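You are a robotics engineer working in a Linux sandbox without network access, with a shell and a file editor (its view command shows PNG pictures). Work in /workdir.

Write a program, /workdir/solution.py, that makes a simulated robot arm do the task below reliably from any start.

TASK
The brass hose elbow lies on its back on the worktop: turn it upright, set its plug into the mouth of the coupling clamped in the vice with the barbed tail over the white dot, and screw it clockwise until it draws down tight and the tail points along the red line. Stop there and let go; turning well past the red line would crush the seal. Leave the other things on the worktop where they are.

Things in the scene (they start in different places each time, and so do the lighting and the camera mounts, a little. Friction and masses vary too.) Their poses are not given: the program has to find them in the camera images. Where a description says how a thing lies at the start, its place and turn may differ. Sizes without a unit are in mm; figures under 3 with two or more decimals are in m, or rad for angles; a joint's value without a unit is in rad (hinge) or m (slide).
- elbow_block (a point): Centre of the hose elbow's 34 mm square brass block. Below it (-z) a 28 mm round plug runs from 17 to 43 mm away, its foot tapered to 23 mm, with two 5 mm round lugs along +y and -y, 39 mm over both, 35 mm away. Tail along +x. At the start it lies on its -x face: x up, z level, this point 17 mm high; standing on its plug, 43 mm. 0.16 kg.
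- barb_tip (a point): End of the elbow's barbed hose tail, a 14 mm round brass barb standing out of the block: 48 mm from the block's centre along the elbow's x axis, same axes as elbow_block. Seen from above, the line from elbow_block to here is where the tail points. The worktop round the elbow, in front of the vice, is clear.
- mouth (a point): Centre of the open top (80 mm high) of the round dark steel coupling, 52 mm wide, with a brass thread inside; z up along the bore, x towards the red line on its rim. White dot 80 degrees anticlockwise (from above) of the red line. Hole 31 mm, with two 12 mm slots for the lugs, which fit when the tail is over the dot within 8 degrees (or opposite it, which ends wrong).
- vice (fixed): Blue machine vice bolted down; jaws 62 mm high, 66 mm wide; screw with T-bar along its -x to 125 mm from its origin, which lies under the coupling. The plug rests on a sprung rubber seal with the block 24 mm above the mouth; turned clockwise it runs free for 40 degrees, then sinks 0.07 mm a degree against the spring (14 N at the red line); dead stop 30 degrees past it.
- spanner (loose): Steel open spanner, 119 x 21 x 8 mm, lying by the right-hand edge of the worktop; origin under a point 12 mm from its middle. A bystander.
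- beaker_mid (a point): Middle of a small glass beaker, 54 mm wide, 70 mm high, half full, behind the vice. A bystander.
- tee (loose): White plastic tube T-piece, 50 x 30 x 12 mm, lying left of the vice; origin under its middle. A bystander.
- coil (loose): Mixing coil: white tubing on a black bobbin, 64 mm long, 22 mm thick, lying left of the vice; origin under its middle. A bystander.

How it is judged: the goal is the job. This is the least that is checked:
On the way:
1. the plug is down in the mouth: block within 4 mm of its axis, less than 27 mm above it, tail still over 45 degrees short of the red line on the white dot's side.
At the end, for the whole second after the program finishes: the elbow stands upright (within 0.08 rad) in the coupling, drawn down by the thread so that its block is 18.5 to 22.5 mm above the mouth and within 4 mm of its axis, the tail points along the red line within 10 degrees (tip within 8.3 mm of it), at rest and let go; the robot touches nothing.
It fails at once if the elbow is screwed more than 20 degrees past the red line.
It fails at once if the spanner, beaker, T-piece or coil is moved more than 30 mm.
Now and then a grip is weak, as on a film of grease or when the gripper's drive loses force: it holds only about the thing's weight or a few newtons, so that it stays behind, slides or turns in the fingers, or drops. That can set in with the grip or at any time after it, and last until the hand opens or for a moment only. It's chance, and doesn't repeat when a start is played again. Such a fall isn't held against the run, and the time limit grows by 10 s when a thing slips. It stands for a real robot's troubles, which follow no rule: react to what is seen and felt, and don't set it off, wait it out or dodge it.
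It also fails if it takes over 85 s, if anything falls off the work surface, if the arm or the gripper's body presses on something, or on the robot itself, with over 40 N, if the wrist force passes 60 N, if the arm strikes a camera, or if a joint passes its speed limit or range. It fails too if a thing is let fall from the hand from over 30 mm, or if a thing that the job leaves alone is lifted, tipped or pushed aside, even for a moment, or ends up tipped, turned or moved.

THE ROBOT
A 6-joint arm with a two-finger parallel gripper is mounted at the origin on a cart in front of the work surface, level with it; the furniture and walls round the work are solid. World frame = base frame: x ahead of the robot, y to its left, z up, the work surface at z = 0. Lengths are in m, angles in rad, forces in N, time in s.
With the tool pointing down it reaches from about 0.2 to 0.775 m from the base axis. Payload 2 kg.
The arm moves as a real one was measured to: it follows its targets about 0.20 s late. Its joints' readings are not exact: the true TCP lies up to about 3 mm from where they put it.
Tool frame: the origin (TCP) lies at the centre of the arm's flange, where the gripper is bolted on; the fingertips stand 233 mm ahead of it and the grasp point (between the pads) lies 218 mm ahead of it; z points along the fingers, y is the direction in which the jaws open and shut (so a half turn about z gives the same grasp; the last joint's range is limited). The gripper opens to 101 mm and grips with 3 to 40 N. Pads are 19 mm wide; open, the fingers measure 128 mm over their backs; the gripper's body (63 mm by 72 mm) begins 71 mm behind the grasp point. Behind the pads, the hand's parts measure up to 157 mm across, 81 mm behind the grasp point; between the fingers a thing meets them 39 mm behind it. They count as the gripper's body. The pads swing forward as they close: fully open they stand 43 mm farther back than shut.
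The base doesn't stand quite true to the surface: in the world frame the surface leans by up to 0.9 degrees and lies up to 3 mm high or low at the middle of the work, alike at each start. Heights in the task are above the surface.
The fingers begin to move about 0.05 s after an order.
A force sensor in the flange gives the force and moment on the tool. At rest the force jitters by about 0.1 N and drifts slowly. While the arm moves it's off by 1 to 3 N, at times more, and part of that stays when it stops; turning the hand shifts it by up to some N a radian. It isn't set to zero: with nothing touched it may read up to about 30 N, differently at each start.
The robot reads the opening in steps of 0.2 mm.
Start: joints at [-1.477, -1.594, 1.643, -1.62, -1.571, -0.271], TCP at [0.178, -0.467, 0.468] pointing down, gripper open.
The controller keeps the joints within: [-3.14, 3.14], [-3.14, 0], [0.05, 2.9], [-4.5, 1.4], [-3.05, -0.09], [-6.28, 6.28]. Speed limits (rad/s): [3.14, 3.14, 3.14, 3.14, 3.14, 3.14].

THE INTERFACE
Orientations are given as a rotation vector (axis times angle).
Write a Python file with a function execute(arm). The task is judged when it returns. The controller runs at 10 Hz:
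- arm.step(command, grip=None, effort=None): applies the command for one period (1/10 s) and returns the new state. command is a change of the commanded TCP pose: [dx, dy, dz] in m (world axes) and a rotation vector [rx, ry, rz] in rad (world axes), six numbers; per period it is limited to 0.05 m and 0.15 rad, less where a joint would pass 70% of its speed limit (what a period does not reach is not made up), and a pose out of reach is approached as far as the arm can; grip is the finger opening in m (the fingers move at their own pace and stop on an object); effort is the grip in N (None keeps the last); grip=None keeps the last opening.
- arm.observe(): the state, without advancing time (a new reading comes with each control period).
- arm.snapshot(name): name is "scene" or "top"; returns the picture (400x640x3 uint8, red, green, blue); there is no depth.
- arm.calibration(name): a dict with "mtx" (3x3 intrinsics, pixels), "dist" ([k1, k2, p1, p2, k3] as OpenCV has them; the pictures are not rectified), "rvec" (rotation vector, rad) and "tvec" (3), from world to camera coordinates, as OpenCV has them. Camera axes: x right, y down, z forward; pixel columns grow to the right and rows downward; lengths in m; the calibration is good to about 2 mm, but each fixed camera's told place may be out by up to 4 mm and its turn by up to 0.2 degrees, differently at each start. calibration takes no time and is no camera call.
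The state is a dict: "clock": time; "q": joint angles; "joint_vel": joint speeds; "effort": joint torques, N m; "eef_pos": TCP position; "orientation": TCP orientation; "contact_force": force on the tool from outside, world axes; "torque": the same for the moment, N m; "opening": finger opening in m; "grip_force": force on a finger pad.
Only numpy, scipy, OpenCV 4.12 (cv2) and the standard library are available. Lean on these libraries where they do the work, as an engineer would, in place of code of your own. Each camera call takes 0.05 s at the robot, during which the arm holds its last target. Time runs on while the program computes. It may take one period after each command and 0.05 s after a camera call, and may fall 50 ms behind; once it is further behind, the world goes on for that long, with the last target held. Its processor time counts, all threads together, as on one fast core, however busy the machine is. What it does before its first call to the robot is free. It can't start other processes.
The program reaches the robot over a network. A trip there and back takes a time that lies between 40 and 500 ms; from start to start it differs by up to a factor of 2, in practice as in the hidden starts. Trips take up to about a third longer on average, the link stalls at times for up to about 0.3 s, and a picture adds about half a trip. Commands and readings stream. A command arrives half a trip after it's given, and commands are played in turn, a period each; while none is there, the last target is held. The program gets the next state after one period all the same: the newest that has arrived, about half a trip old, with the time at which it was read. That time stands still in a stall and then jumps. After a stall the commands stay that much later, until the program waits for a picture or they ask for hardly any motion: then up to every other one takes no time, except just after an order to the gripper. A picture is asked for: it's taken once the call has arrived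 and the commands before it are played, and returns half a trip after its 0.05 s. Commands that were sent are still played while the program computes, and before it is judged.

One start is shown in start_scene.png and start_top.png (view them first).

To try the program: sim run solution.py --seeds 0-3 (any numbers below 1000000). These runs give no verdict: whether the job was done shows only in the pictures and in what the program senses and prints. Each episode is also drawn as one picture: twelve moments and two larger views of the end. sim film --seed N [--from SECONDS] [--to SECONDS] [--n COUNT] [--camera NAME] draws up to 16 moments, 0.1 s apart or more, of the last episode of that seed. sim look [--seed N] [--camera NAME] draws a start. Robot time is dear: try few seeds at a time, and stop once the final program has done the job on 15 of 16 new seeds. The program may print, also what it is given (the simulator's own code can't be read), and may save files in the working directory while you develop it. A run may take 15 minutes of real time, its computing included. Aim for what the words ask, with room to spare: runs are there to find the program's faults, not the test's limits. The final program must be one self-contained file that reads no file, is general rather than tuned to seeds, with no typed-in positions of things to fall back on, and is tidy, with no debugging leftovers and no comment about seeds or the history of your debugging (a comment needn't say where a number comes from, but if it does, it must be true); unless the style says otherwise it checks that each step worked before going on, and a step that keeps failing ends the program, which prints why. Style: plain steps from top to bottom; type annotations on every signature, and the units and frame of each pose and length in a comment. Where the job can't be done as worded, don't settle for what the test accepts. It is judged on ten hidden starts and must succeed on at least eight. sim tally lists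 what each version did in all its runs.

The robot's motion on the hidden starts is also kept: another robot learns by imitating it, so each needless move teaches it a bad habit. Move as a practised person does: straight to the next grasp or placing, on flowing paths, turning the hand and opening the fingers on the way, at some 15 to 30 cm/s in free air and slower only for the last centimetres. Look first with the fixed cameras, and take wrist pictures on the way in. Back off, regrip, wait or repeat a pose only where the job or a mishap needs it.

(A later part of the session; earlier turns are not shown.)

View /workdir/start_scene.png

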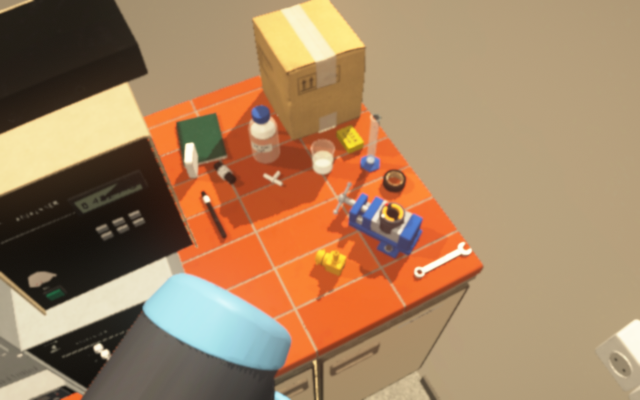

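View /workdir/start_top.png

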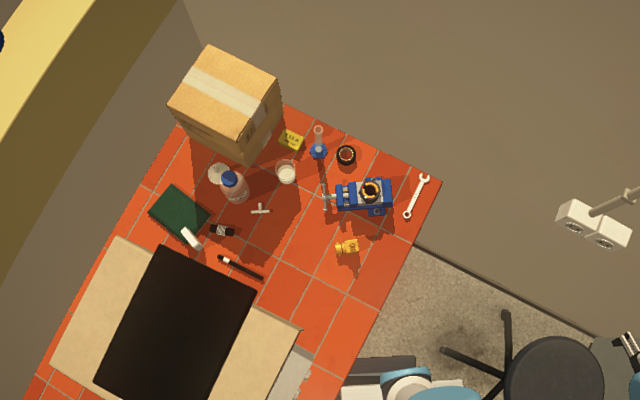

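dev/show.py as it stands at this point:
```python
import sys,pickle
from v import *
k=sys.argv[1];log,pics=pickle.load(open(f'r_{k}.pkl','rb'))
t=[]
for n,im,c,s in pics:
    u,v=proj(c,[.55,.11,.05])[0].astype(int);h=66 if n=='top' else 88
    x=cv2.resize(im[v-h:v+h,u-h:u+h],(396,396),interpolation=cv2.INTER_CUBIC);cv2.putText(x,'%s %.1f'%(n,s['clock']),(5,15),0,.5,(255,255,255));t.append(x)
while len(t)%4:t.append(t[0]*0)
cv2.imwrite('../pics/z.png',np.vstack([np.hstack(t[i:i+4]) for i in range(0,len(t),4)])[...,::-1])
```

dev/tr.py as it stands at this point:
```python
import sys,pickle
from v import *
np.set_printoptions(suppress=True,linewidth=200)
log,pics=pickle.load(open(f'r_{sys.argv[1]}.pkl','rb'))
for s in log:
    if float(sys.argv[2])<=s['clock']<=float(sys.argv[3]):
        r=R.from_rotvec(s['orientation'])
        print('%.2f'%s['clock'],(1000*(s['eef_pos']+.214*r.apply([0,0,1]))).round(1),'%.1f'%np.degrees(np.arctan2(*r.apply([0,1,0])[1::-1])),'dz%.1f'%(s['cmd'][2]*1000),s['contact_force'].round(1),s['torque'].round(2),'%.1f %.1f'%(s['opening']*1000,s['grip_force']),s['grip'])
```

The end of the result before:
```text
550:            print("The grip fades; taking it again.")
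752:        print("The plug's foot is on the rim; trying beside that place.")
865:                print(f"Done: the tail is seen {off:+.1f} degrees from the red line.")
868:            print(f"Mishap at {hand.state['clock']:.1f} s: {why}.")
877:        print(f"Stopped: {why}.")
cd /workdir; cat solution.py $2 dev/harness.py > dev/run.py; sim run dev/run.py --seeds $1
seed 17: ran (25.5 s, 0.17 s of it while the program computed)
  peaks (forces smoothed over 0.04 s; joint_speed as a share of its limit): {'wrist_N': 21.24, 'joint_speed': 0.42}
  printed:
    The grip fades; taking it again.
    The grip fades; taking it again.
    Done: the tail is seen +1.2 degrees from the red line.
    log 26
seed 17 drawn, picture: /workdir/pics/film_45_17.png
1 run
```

```bash
cd /workdir; sim run solution.py --seeds 1000-1007 | grep -v printed
```

```text
seed 1000: ran (22.66 s, 0.15 s of it while the program computed)
  peaks (forces smoothed over 0.04 s; joint_speed as a share of its limit): {'wrist_N': 19.75, 'joint_speed': 0.44}
    Done: the tail is seen +2.0 degrees from the red line.
seed 1001: ran (28.19 s, 0.15 s of it while the program computed)
  peaks (forces smoothed over 0.04 s; joint_speed as a share of its limit): {'wrist_N': 21.34, 'joint_speed': 0.42}
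    The plug's foot is on the rim; trying beside that place.
    The plug's foot is on the rim; trying beside that place.
    The plug's foot is on the rim; trying beside that place.
    Done: the tail is seen +0.1 degrees from the red line.
seed 1002: ran (23.71 s, 0.16 s of it while the program computed)
  peaks (forces smoothed over 0.04 s; joint_speed as a share of its limit): {'wrist_N': 14.0, 'joint_speed': 0.45}
    The grip fades; taking it again.
    Done: the tail is seen +1.4 degrees from the red line.
seed 1003: ran (22.65 s, 0.25 s of it while the program computed)
  peaks (forces smoothed over 0.04 s; joint_speed as a share of its limit): {'wrist_N': 15.48, 'joint_speed': 0.45}
    Done: the tail is seen +0.3 degrees from the red line.
seed 1004: ran (22.38 s, 0.15 s of it while the program computed)
  peaks (forces smoothed over 0.04 s; joint_speed as a share of its limit): {'wrist_N': 14.3, 'joint_speed': 0.41}
    Done: the tail is seen +1.2 degrees from the red line.
seed 1005: ran (21.56 s, 0.16 s of it while the program computed)
  peaks (forces smoothed over 0.04 s; joint_speed as a share of its limit): {'wrist_N': 25.86, 'joint_speed': 0.48}
    Done: the tail is seen +1.1 degrees from the red line.
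seed 1006: ran (22.38 s, 0.16 s of it while the program computed)
  peaks (forces smoothed over 0.04 s; joint_speed as a share of its limit): {'wrist_N': 25.1, 'joint_speed': 0.45}
    Done: the tail is seen +0.7 degrees from the red line.
seed 1007: ran (24.13 s, 0.17 s of it while the program computed)
  peaks (forces smoothed over 0.04 s; joint_speed as a share of its limit): {'wrist_N': 17.16, 'joint_speed': 0.45}
    Done: the tail is seen +1.0 degrees from the red line.
seed 1000 drawn, picture: /workdir/pics/film_53_1000.png
seed 1001 drawn, picture: /workdir/pics/film_53_1001.png
seed 1002 drawn, picture: /workdir/pics/film_53_1002.png
seed 1003 drawn, picture: /workdir/pics/film_53_1003.png
seed 1004 drawn, picture: /workdir/pics/film_53_1004.png
seed 1005 drawn, picture: /workdir/pics/film_53_1005.png
seed 1006 drawn, picture: /workdir/pics/film_53_1006.png
seed 1007 drawn, picture: /workdir/pics/film_53_1007.png
8 run
```

```bash
cd /workdir; cat dev/solution_dbg.py dev/harness.py > dev/run.py; sim run dev/run.py --seeds 1001; cd dev; python3 show.py 27; python3 tr.py 27 8 19 | awk 'NR%3==0'
```

View /workdir/pics/z.png

```text
seed 1001: ran (22.19 s, 0.16 s of it while the program computed)
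  peaks (forces smoothed over 0.04 s; joint_speed as a share of its limit): {'wrist_N': 19.65, 'joint_speed': 0.43}
  printed:
    FIT back 0.020675621926784515 [0.4331 0.0825 0.017 ] 270.412660281824
    TOUCH [0.5355 0.0517 0.0528] 8.175
    ALIGN 0.070400275
    SHIFT [-0.5 -3.8  0. ]
    FIT plug 0.05492372810840607 [0.5385 0.0591 0.043 ] 252.39015250133926
    SEAT 0.0009368970366858687 [-2.5 -0.2  6.7] 16.4333
    MOVED [0. 0.] 135.8155045568379
    LUGS 0.12169032543897629 0.4713863134384155
    END 0.1064596101641655 [-0.0017  0.0005  0.022 ] -0.38742686768127177
    Done: the tail is seen -0.4 degrees from the red line.
    log 27
seed 1001 drawn, picture: /workdir/pics/film_54_1001.png
1 run
8.28 [535.9  51.8  52.6] -18.0 dz0.0 [-15.4  -4.   17.9] [2.63 0.28 1.16] 33.6 20.4 0.062
8.57 [535.3  51.7  50.5] -18.0 dz0.0 [-10.2  -2.4   0.4] [-1.28  0.45  0.08] 61.9 0.0 0.062
9.13 [535.3  51.7  50.4] -18.0 dz10.0 [-10.   -2.9   0.7] [-1.31  0.45  0.08] 61.9 0.0 None
9.43 [534.9  53.6  50.4] -17.7 dz12.7 [-9.6 -1.9 -0.2] [-1.15  0.41  0.08] 61.9 0.0 0.062
9.73 [535.1  56.8  48.8] -17.4 dz1.9 [-10.9  -1.9   1.2] [-0.63  0.25  0.06] 61.9 0.0 0.062
10.03 [537.3  58.6  48. ] -17.6 dz-0.2 [-10.6  -1.6   1.9] [-0.14  0.12  0.05] 61.9 0.0 0.062
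10.33 [538.4  59.2  47.9] -17.6 dz0.0 [-10.8  -2.7   1.9] [-0.01  0.08  0.04] 41.1 0.0 0.0
10.63 [538.6  59.2  48.1] -17.6 dz3.0 [-10.3  -1.6   3.5] [ 0.28 -0.04  0.04] 33.6 19.5 None
10.93 [538.6  59.   56.8] -18.0 dz20.0 [-10.1  -3.7  -1.4] [-0.02  0.11  0.04] 33.6 19.2 None
11.23 [550.   56.7 101.5] -27.6 dz9.9 [-10.6  -2.4  -0.8] [-0.    0.11  0.04] 33.6 19.2 None
11.53 [574.4  51.6 138.3] -49.4 dz4.5 [-10.1  -1.4   1.2] [-0.01  0.09  0.04] 33.6 19.1 None
11.83 [600.6  46.1 155.4] -72.8 dz1.6 [-10.9  -0.7  -0.8] [-0.    0.09  0.03] 33.6 19.1 None
12.13 [626.9  40.5 162. ] -96.3 dz-1.5 [-12.6  -0.4   0.1] [0.01 0.09 0.02] 33.6 19.1 None
12.43 [652.6  35.1 159.2] -119.1 dz-7.3 [-9.7 -0.6  0.9] [0.01 0.05 0.01] 33.6 19.1 None
12.73 [667.4  32.  142.9] -132.3 dz0.0 [-10.   -0.7   0.4] [0.   0.03 0.  ] 33.6 19.1 None
13.03 [669.3  31.6 135.3] -134.1 dz-1.2 [-9.9  0.8  0.5] [0.01 0.06 0.01] 33.6 19.1 None
13.33 [669.4  31.6 133.1] -134.2 dz-0.8 [-10.2   0.4  -0.3] [0.01 0.07 0.  ] 33.6 19.1 None
13.63 [669.4  31.6 130.7] -134.2 dz-0.8 [-9.6  0.9  0.2] [0.02 0.07 0.  ] 33.6 19.1 None
13.93 [669.4  31.6 128.2] -134.2 dz-0.8 [-9.1  0.4  0.2] [0.01 0.06 0.  ] 33.6 19.1 None
14.23 [669.4  31.6 125.7] -134.2 dz-0.8 [-9.7  0.9  0.2] [ 0.01  0.06 -0.  ] 33.6 19.1 None
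14.53 [669.4  31.6 123.2] -134.2 dz-0.8 [-9.8  1.   0.5] [0.01 0.07 0.01] 33.6 19.1 None
14.83 [669.4  31.6 120.7] -134.2 dz-0.8 [-9.5  1.2  0.9] [0.03 0.04 0.  ] 33.6 19.1 None
15.13 [669.4  31.6 118.3] -134.2 dz-0.8 [-9.5  0.8  0.6] [0.04 0.03 0.01] 33.6 19.1 None
15.43 [669.5  31.6 115.8] -134.2 dz-0.8 [-9.5  1.1  0.8] [0.05 0.03 0.  ] 33.6 19.1 None
15.73 [669.5  31.6 113.3] -134.2 dz-0.8 [-9.4  0.6  0.9] [0.07 0.02 0.  ] 33.6 19.1 None
16.03 [669.5  31.6 110.8] -134.2 dz-0.8 [-9.3  0.8  1.4] [0.07 0.01 0.  ] 33.6 19.2 None
16.33 [669.5  31.6 108.6] -134.2 dz-0.8 [-10.8   0.4   5.4] [0.06 0.56 0.  ] 33.6 19.6 None
16.63 [669.6  31.5 107.2] -134.2 dz0.3 [-14.    0.9  11.6] [0.08 1.47 0.01] 33.6 20.3 None
16.93 [669.6  31.6 107.6] -137.0 dz0.3 [-10.8   0.7   9. ] [0.26 0.45 0.04] 33.6 20.2 None
17.23 [669.4  31.7 108.2] -145.9 dz0.2 [-10.3   1.3   6.8] [0.32 0.08 0.02] 33.6 19.9 None
17.53 [669.3  31.7 108.5] -159.9 dz0.1 [-8.8  0.9  4.2] [0.41 0.02 0.01] 33.6 19.7 None
17.83 [669.3  31.7 108.4] -176.5 dz-0.4 [-7.9  1.1  4.6] [ 0.37 -0.    0.01] 33.6 19.7 None
18.13 [669.4  31.7 107.7] 167.4 dz-0.1 [-9.   1.7  9.1] [0.35 0.18 0.02] 33.6 20.0 None
18.43 [669.5  31.6 107.3] 154.6 dz0.1 [-7.5  0.9  8.7] [0.24 0.03 0.03] 33.6 20.2 None
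18.73 [669.4  31.6 107.1] 147.4 dz0.1 [-7.3 -0.3  5.8] [ 0.18 -0.32  0.08] 33.6 19.7 None
```

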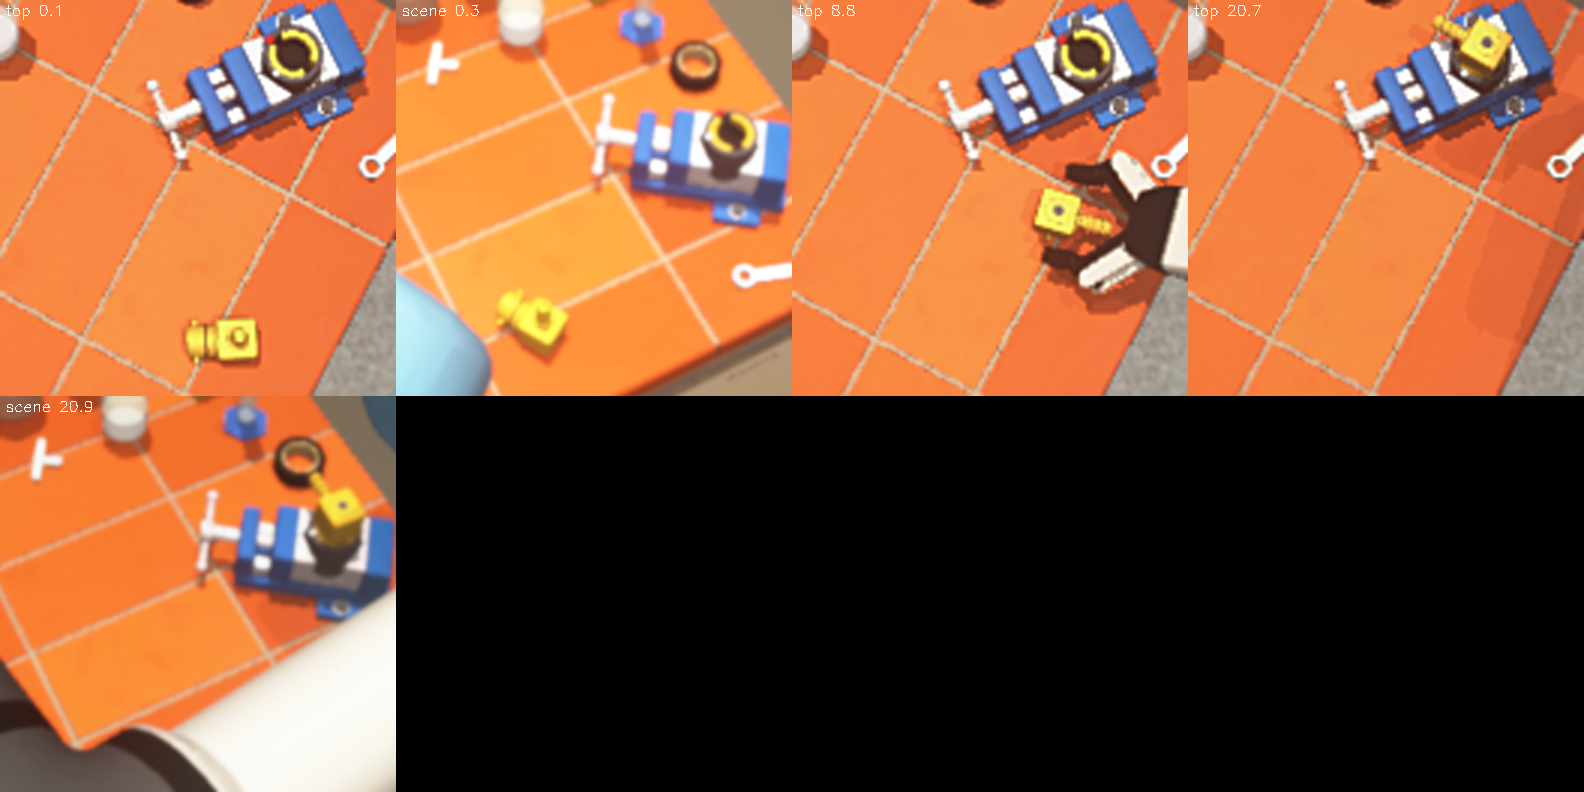

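```bash
cd /workdir; sim run solution.py --seeds 1008-1015 | grep -v printed; python3 - <<'E'
import cv2,glob,numpy as np
t=[]
for s in range(1000,1016):
    f=sorted(glob.glob(f'pics/film_*_{s}.png'),key=lambda p:int(p.split('_')[1]))[0]
    im=cv2.imread(f)[675:,:600];x=cv2.resize(im[135:305,235:405],None,fx=2.3,fy=2.3,interpolation=cv2.INTER_CUBIC);cv2.putText(x,str(s),(5,18),0,.6,(255,255,255),2);t.append(x)
cv2.imwrite('pics/z.png',np.vstack([np.hstack(t[i:i+4]) for i in range(0,16,4)]))
E
```

View /workdir/pics/z.png

```text
seed 1008: ran (23.11 s, 0.15 s of it while the program computed)
  peaks (forces smoothed over 0.04 s; joint_speed as a share of its limit): {'wrist_N': 15.42, 'joint_speed': 0.45}
    Done: the tail is seen +0.7 degrees from the red line.
seed 1009: ran (21.74 s, 0.17 s of it while the program computed)
  peaks (forces smoothed over 0.04 s; joint_speed as a share of its limit): {'wrist_N': 16.31, 'joint_speed': 0.43}
    Done: the tail is seen +0.0 degrees from the red line.
seed 1010: ran (22.64 s, 0.17 s of it while the program computed)
  peaks (forces smoothed over 0.04 s; joint_speed as a share of its limit): {'wrist_N': 20.75, 'joint_speed': 0.42}
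    The grip fades; taking it again.
    Done: the tail is seen +1.1 degrees from the red line.
seed 1011: ran (22.22 s, 0.17 s of it while the program computed)
  peaks (forces smoothed over 0.04 s; joint_speed as a share of its limit): {'wrist_N': 18.54, 'joint_speed': 0.41}
    Done: the tail is seen +0.7 degrees from the red line.
seed 1012: ran (22.9 s, 0.14 s of it while the program computed)
  peaks (forces smoothed over 0.04 s; joint_speed as a share of its limit): {'wrist_N': 25.21, 'joint_speed': 0.43}
    Done: the tail is seen +2.1 degrees from the red line.
seed 1013: ran (22.22 s, 0.15 s of it while the program computed)
  peaks (forces smoothed over 0.04 s; joint_speed as a share of its limit): {'wrist_N': 21.97, 'joint_speed': 0.44}
    Done: the tail is seen +0.4 degrees from the red line.
seed 1014: ran (22.84 s, 0.15 s of it while the program computed)
  peaks (forces smoothed over 0.04 s; joint_speed as a share of its limit): {'wrist_N': 16.64, 'joint_speed': 0.4}
    Done: the tail is seen +2.3 degrees from the red line.
seed 1015: ran (22.8 s, 0.16 s of it while the program computed)
  peaks (forces smoothed over 0.04 s; joint_speed as a share of its limit): {'wrist_N': 16.96, 'joint_speed': 0.43}
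    Done: the tail is seen -0.2 degrees from the red line.
seed 1008 drawn, picture: /workdir/pics/film_62_1008.png
seed 1009 drawn, picture: /workdir/pics/film_62_1009.png
seed 1010 drawn, picture: /workdir/pics/film_62_1010.png
seed 1011 drawn, picture: /workdir/pics/film_62_1011.png
seed 1012 drawn, picture: /workdir/pics/film_62_1012.png
seed 1013 drawn, picture: /workdir/pics/film_62_1013.png
seed 1014 drawn, picture: /workdir/pics/film_62_1014.png
seed 1015 drawn, picture: /workdir/pics/film_62_1015.png
8 run
```

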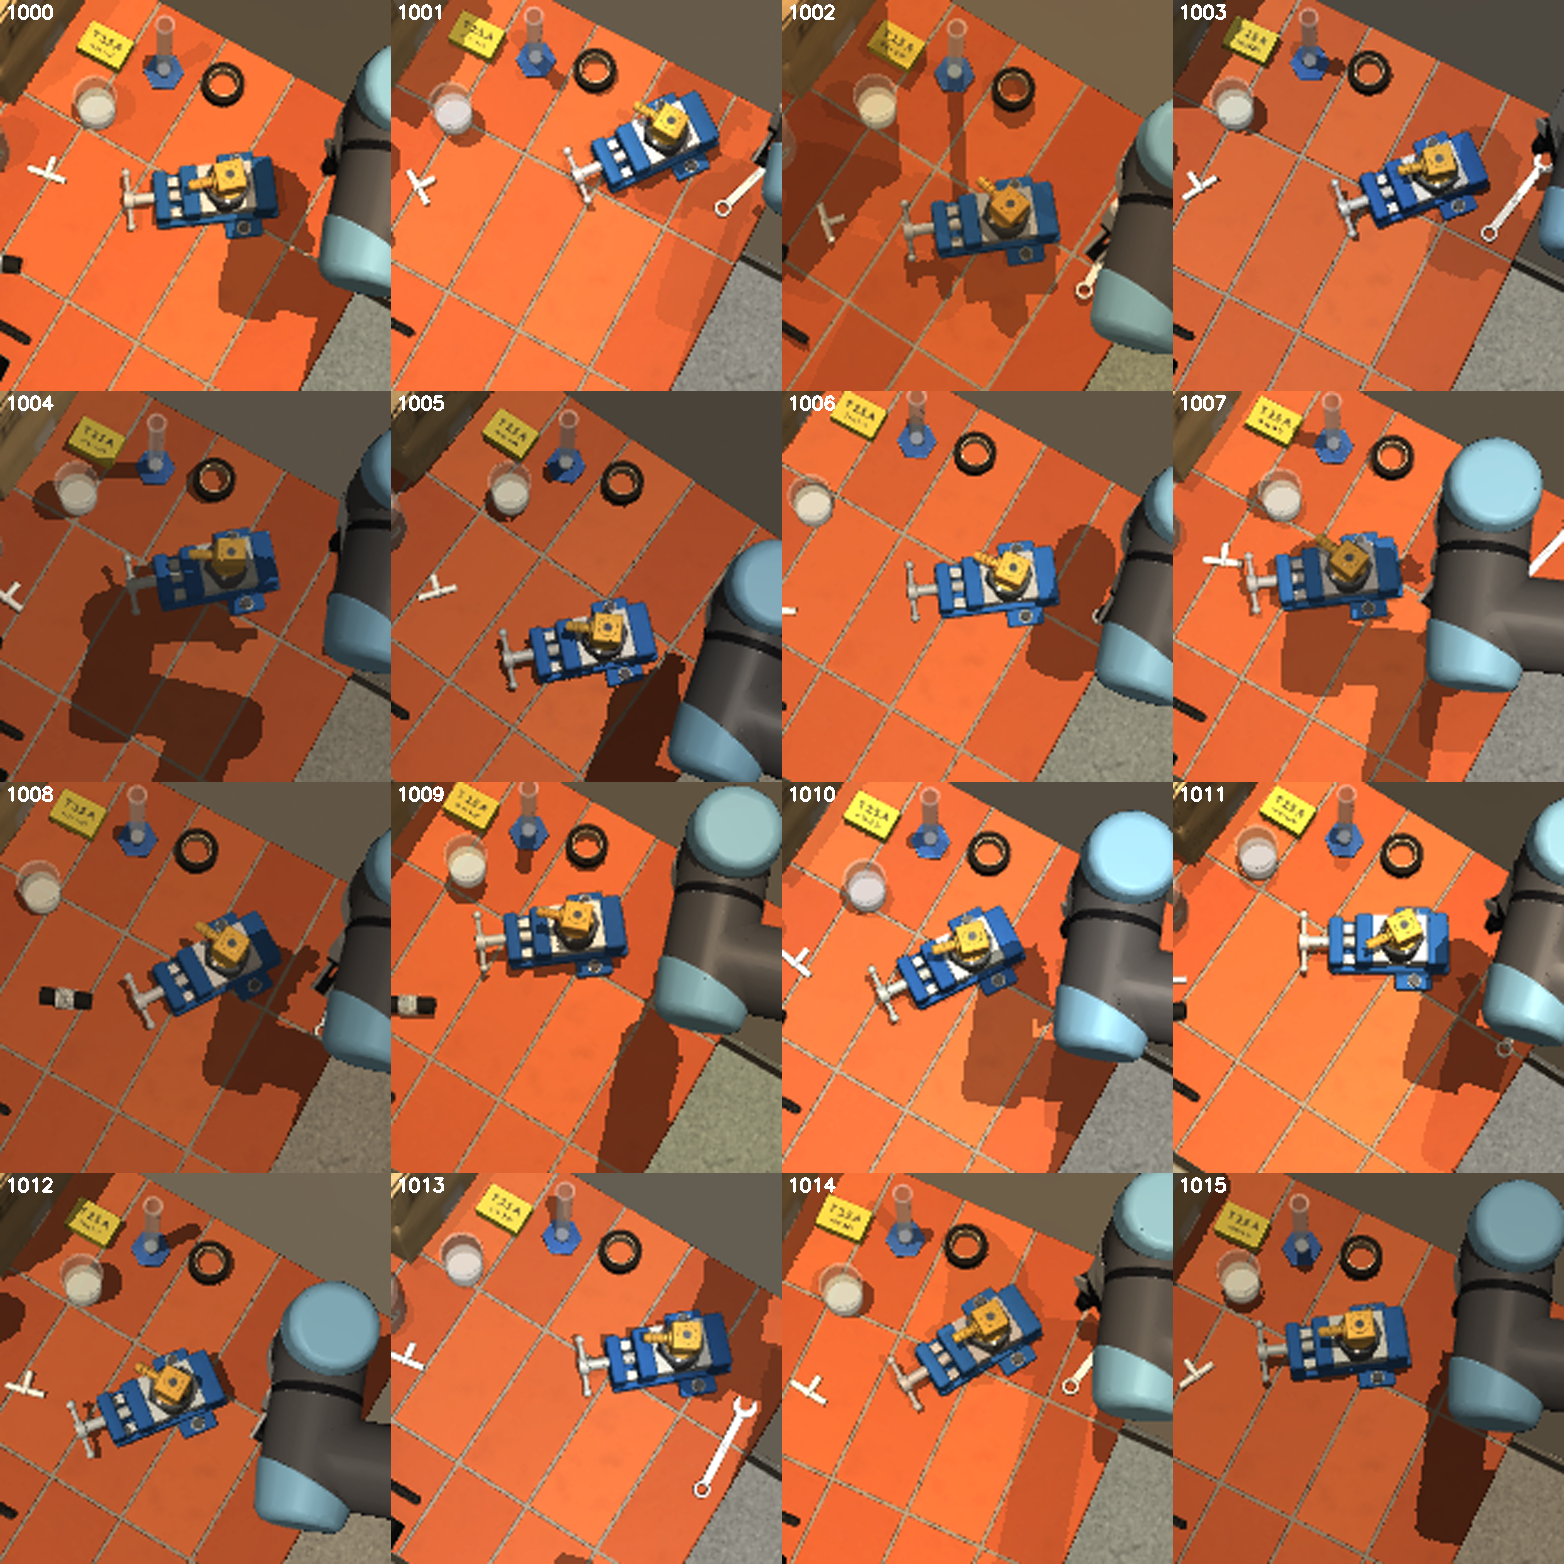

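```bash
cd /workdir; sim tally | tail -22; sed -n 1,50p solution.py; sed -n 372,425p solution.py; grep -niE 'seed|debug|open\(.*\.p|pickle' solution.py; python3 - <<'E'
import ast
t=ast.parse(open('solution.py').read())
print([f.name for f in ast.walk(t) if isinstance(f,ast.FunctionDef) and (f.returns is None or any(a.annotation is None and a.arg!='self' for a in f.args.args+f.args.kwonlyargs))])
E
```

```text
versions 1-1: 16 runs
version 2, dev/run.py: 1 runs, on seeds 0; peak wrist force 23 N, highest fall 0 mm, largest shift of a thing to be left alone 0 mm
version 3, dev/run.py: 3 runs, on seeds 0-2; peak wrist force 23 N, highest fall 0 mm, largest shift of a thing to be left alone 0 mm
version 4, dev/run.py: 8 runs, on seeds 3-10; peak wrist force 23 N, highest fall 0 mm, largest shift of a thing to be left alone 0 mm
version 5, dev/run.py: 4 runs, on seeds 11-14; peak wrist force 52 N, highest fall 82 mm, largest shift of a thing to be left alone 0 mm
version 6, dev/run.py: 4 runs, on seeds 13-16; peak wrist force 38 N, highest fall 78 mm, largest shift of a thing to be left alone 0 mm
version 7, dev/run.py: 4 runs, on seeds 129,148,171,208; peak wrist force 23 N, highest fall 0 mm, largest shift of a thing to be left alone 0 mm
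version 8, dev/run.py: 1 runs, on seeds 14; peak wrist force 20 N, highest fall 34 mm, largest shift of a thing to be left alone 0 mm
version 9, dev/run.py: 2 runs, on seeds 17-18; peak wrist force 60 N, highest fall 64 mm, largest shift of a thing to be left alone 0 mm
version 10, dev/run.py: 1 runs, on seeds 145; peak wrist force 22 N, highest fall 0 mm, largest shift of a thing to be left alone 0 mm
version 11, dev/run.py: 1 runs, on seeds 17; peak wrist force 21 N, highest fall 0 mm, largest shift of a thing to be left alone 0 mm
version 12, solution.py as it stands: 16 runs, on seeds 1000-1015; peak wrist force 26 N, highest fall 0 mm, largest shift of a thing to be left alone 0 mm
version 13, dev/run.py: 1 runs, on seeds 1001; peak wrist force 20 N, highest fall 0 mm, largest shift of a thing to be left alone 0 mm
"""Stand the hose elbow on its plug, set it into the coupling and screw it to the red line.

There is no room to swing a slanted hand round the vice, so the job takes two grasps: a slanted
one that stands the elbow up on the worktop, and one from above that sets it in and screws it.

Lengths are in m, angles in rad and forces in N, all in the world frame, unless a comment says
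otherwise. A heading is an angle about world z, anticlockwise from x.
Elbow frame: origin in the block's centre, x along the tail, -z along the plug.
"""
from __future__ import annotations

from dataclasses import dataclass
from typing import Any, Callable

import cv2
import numpy as np
from scipy.interpolate import BPoly
from scipy.optimize import least_squares
from scipy.spatial.transform import Rotation
from scipy.special import expit

X, Y, Z = np.eye(3)

# The coupling.
MOUTH_HEIGHT = 0.080  # m above the worktop
SEATED_HEIGHT = MOUTH_HEIGHT + 0.024  # of the block above the worktop, plug on the seal, m
DOWN_HEIGHT = MOUTH_HEIGHT + 0.022  # the same, about, at any point of the turn
ON_LUGS_HEIGHT = MOUTH_HEIGHT + 0.0375  # the same, with the lugs lying on the rim
DOT_ANGLE = np.radians(80)  # from the red line to the white dot, anticlockwise
THREAD_ANGLE = np.radians(40)  # the thread draws the plug down over this last part of the turn
THREAD_LEAD = 0.00007 / np.radians(1)  # m per rad

# The hand.
PERIOD = 0.1  # s
REACH = 0.214  # from the flange to the pads' middle when they hold the block, along tool z, m
EFFORT = 20.0  # N
CLEARANCE = 0.028  # how much wider than the elbow the fingers open, m
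WIDEST = 0.098  # opening, m
SLIP = 0.004  # change of the opening that shows the elbow lost or twisted in the fingers, m
TOE_IN = 0.0008  # the same for a hanging elbow that has slid down to the pads' tips, m
FLANGE_SPEED = 0.38  # at most, m/s
TURN_SPEED = 1.4  # leaning and spinning together, at most, rad/s
FREE_SIDE = np.radians(-108)  # heading towards which the hand has room to lean
FREE_SPREAD = np.radians(40)  # to either side of it
PICK_TILT = np.radians(40)  # from upright, before the elbow is given a quarter turn
SET_TILT = np.pi / 2 - PICK_TILT  # and after

LINE_TOLERANCE = np.radians(6)  # between the tail and the red line when the job is done
MAX_TRIES = 5


    def find_resting(self, rest: str, tolerance: float = 0.24) -> Elbow:
        """The elbow in the last picture, resting on the worktop in this way, within a misfit."""
        for pixel in self.brass_blobs():
            outline = Outline(self.top, self.top.lift(pixel, 0.02)[0], self.mouth)
            elbow = outline.search(rest, pixel)
            if outline.misfit(elbow) < tolerance:
                return elbow
        raise StepFailed(f"the elbow is not seen resting on its {rest}")

    def find_anyhow(self) -> Elbow:
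        """The elbow however it lies: the last top picture gives its shape, the scene its height."""
        scene, found = self.view("scene"), []
        for pixel in self.brass_blobs():
            near = self.top.lift(pixel, 0.05)[0]
            above, aslant = (Outline(view, near, self.mouth) for view in (self.top, scene))
            perches = np.arange(0.03, 0.09, 0.005) if apart(near, self.mouth) < 0.11 else []
            for rest in RESTS:
                flat = above.search(rest, pixel)
                sight = self.top.project(flat.centre)
                elbow = min((Elbow(rest, self.top.lift(sight, flat.centre[2] + support)[0],
                                   flat.heading) for support in [0.0, *perches]), key=aslant.misfit)
                elbow = above.refine(elbow)
                if rest == "plug" and apart(elbow.centre, self.mouth) < 0.007:
                    elbow = self.fit_in_mouth(above, aslant, elbow.heading)
                found.append((above.misfit(elbow) + aslant.misfit(elbow) / 2, elbow))
        misfit, elbow = min(found, key=lambda pair: pair[0], default=(np.inf, None))
        if misfit > 0.8:
            raise StepFailed("the elbow is not to be seen")
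        return elbow

    def fit_in_mouth(self, above: Outline, aslant: Outline, heading: float) -> Elbow:
        """An elbow upright in the mouth with its tail near a heading: down, or up on its lugs."""
        down, on_lugs = (Elbow("plug", np.r_[self.mouth[:2], height], heading)
                         for height in (DOWN_HEIGHT, ON_LUGS_HEIGHT))
        return above.refine(on_lugs if aslant.misfit(on_lugs) < 0.7 * aslant.misfit(down) else down)

    def find_screwed_in(self) -> Elbow:
        """The elbow in the last picture, which should be in the coupling near the red line."""
        above, aslant = (Outline(view, self.mouth, self.mouth)
                         for view in (self.top, self.view("scene")))
        elbow = self.fit_in_mouth(above, aslant, self.line)
        if above.misfit(elbow) > 0.4 or not self.in_coupling(elbow):
            raise StepFailed("the elbow is not seen down in the coupling")
        return elbow

    def in_coupling(self, elbow: Elbow) -> bool:
        """Whether the plug is down in the mouth, with the tail between the dot and the stop."""
        return (elbow.rest == "plug" and apart(elbow.centre, self.mouth) < 0.007
                and MOUTH_HEIGHT < elbow.centre[2] < (SEATED_HEIGHT + ON_LUGS_HEIGHT) / 2
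                and -0.5 < wrap(elbow.heading - self.line) < DOT_ANGLE + 0.2)


# ---------------------------------------------------------------- moving
[]
```

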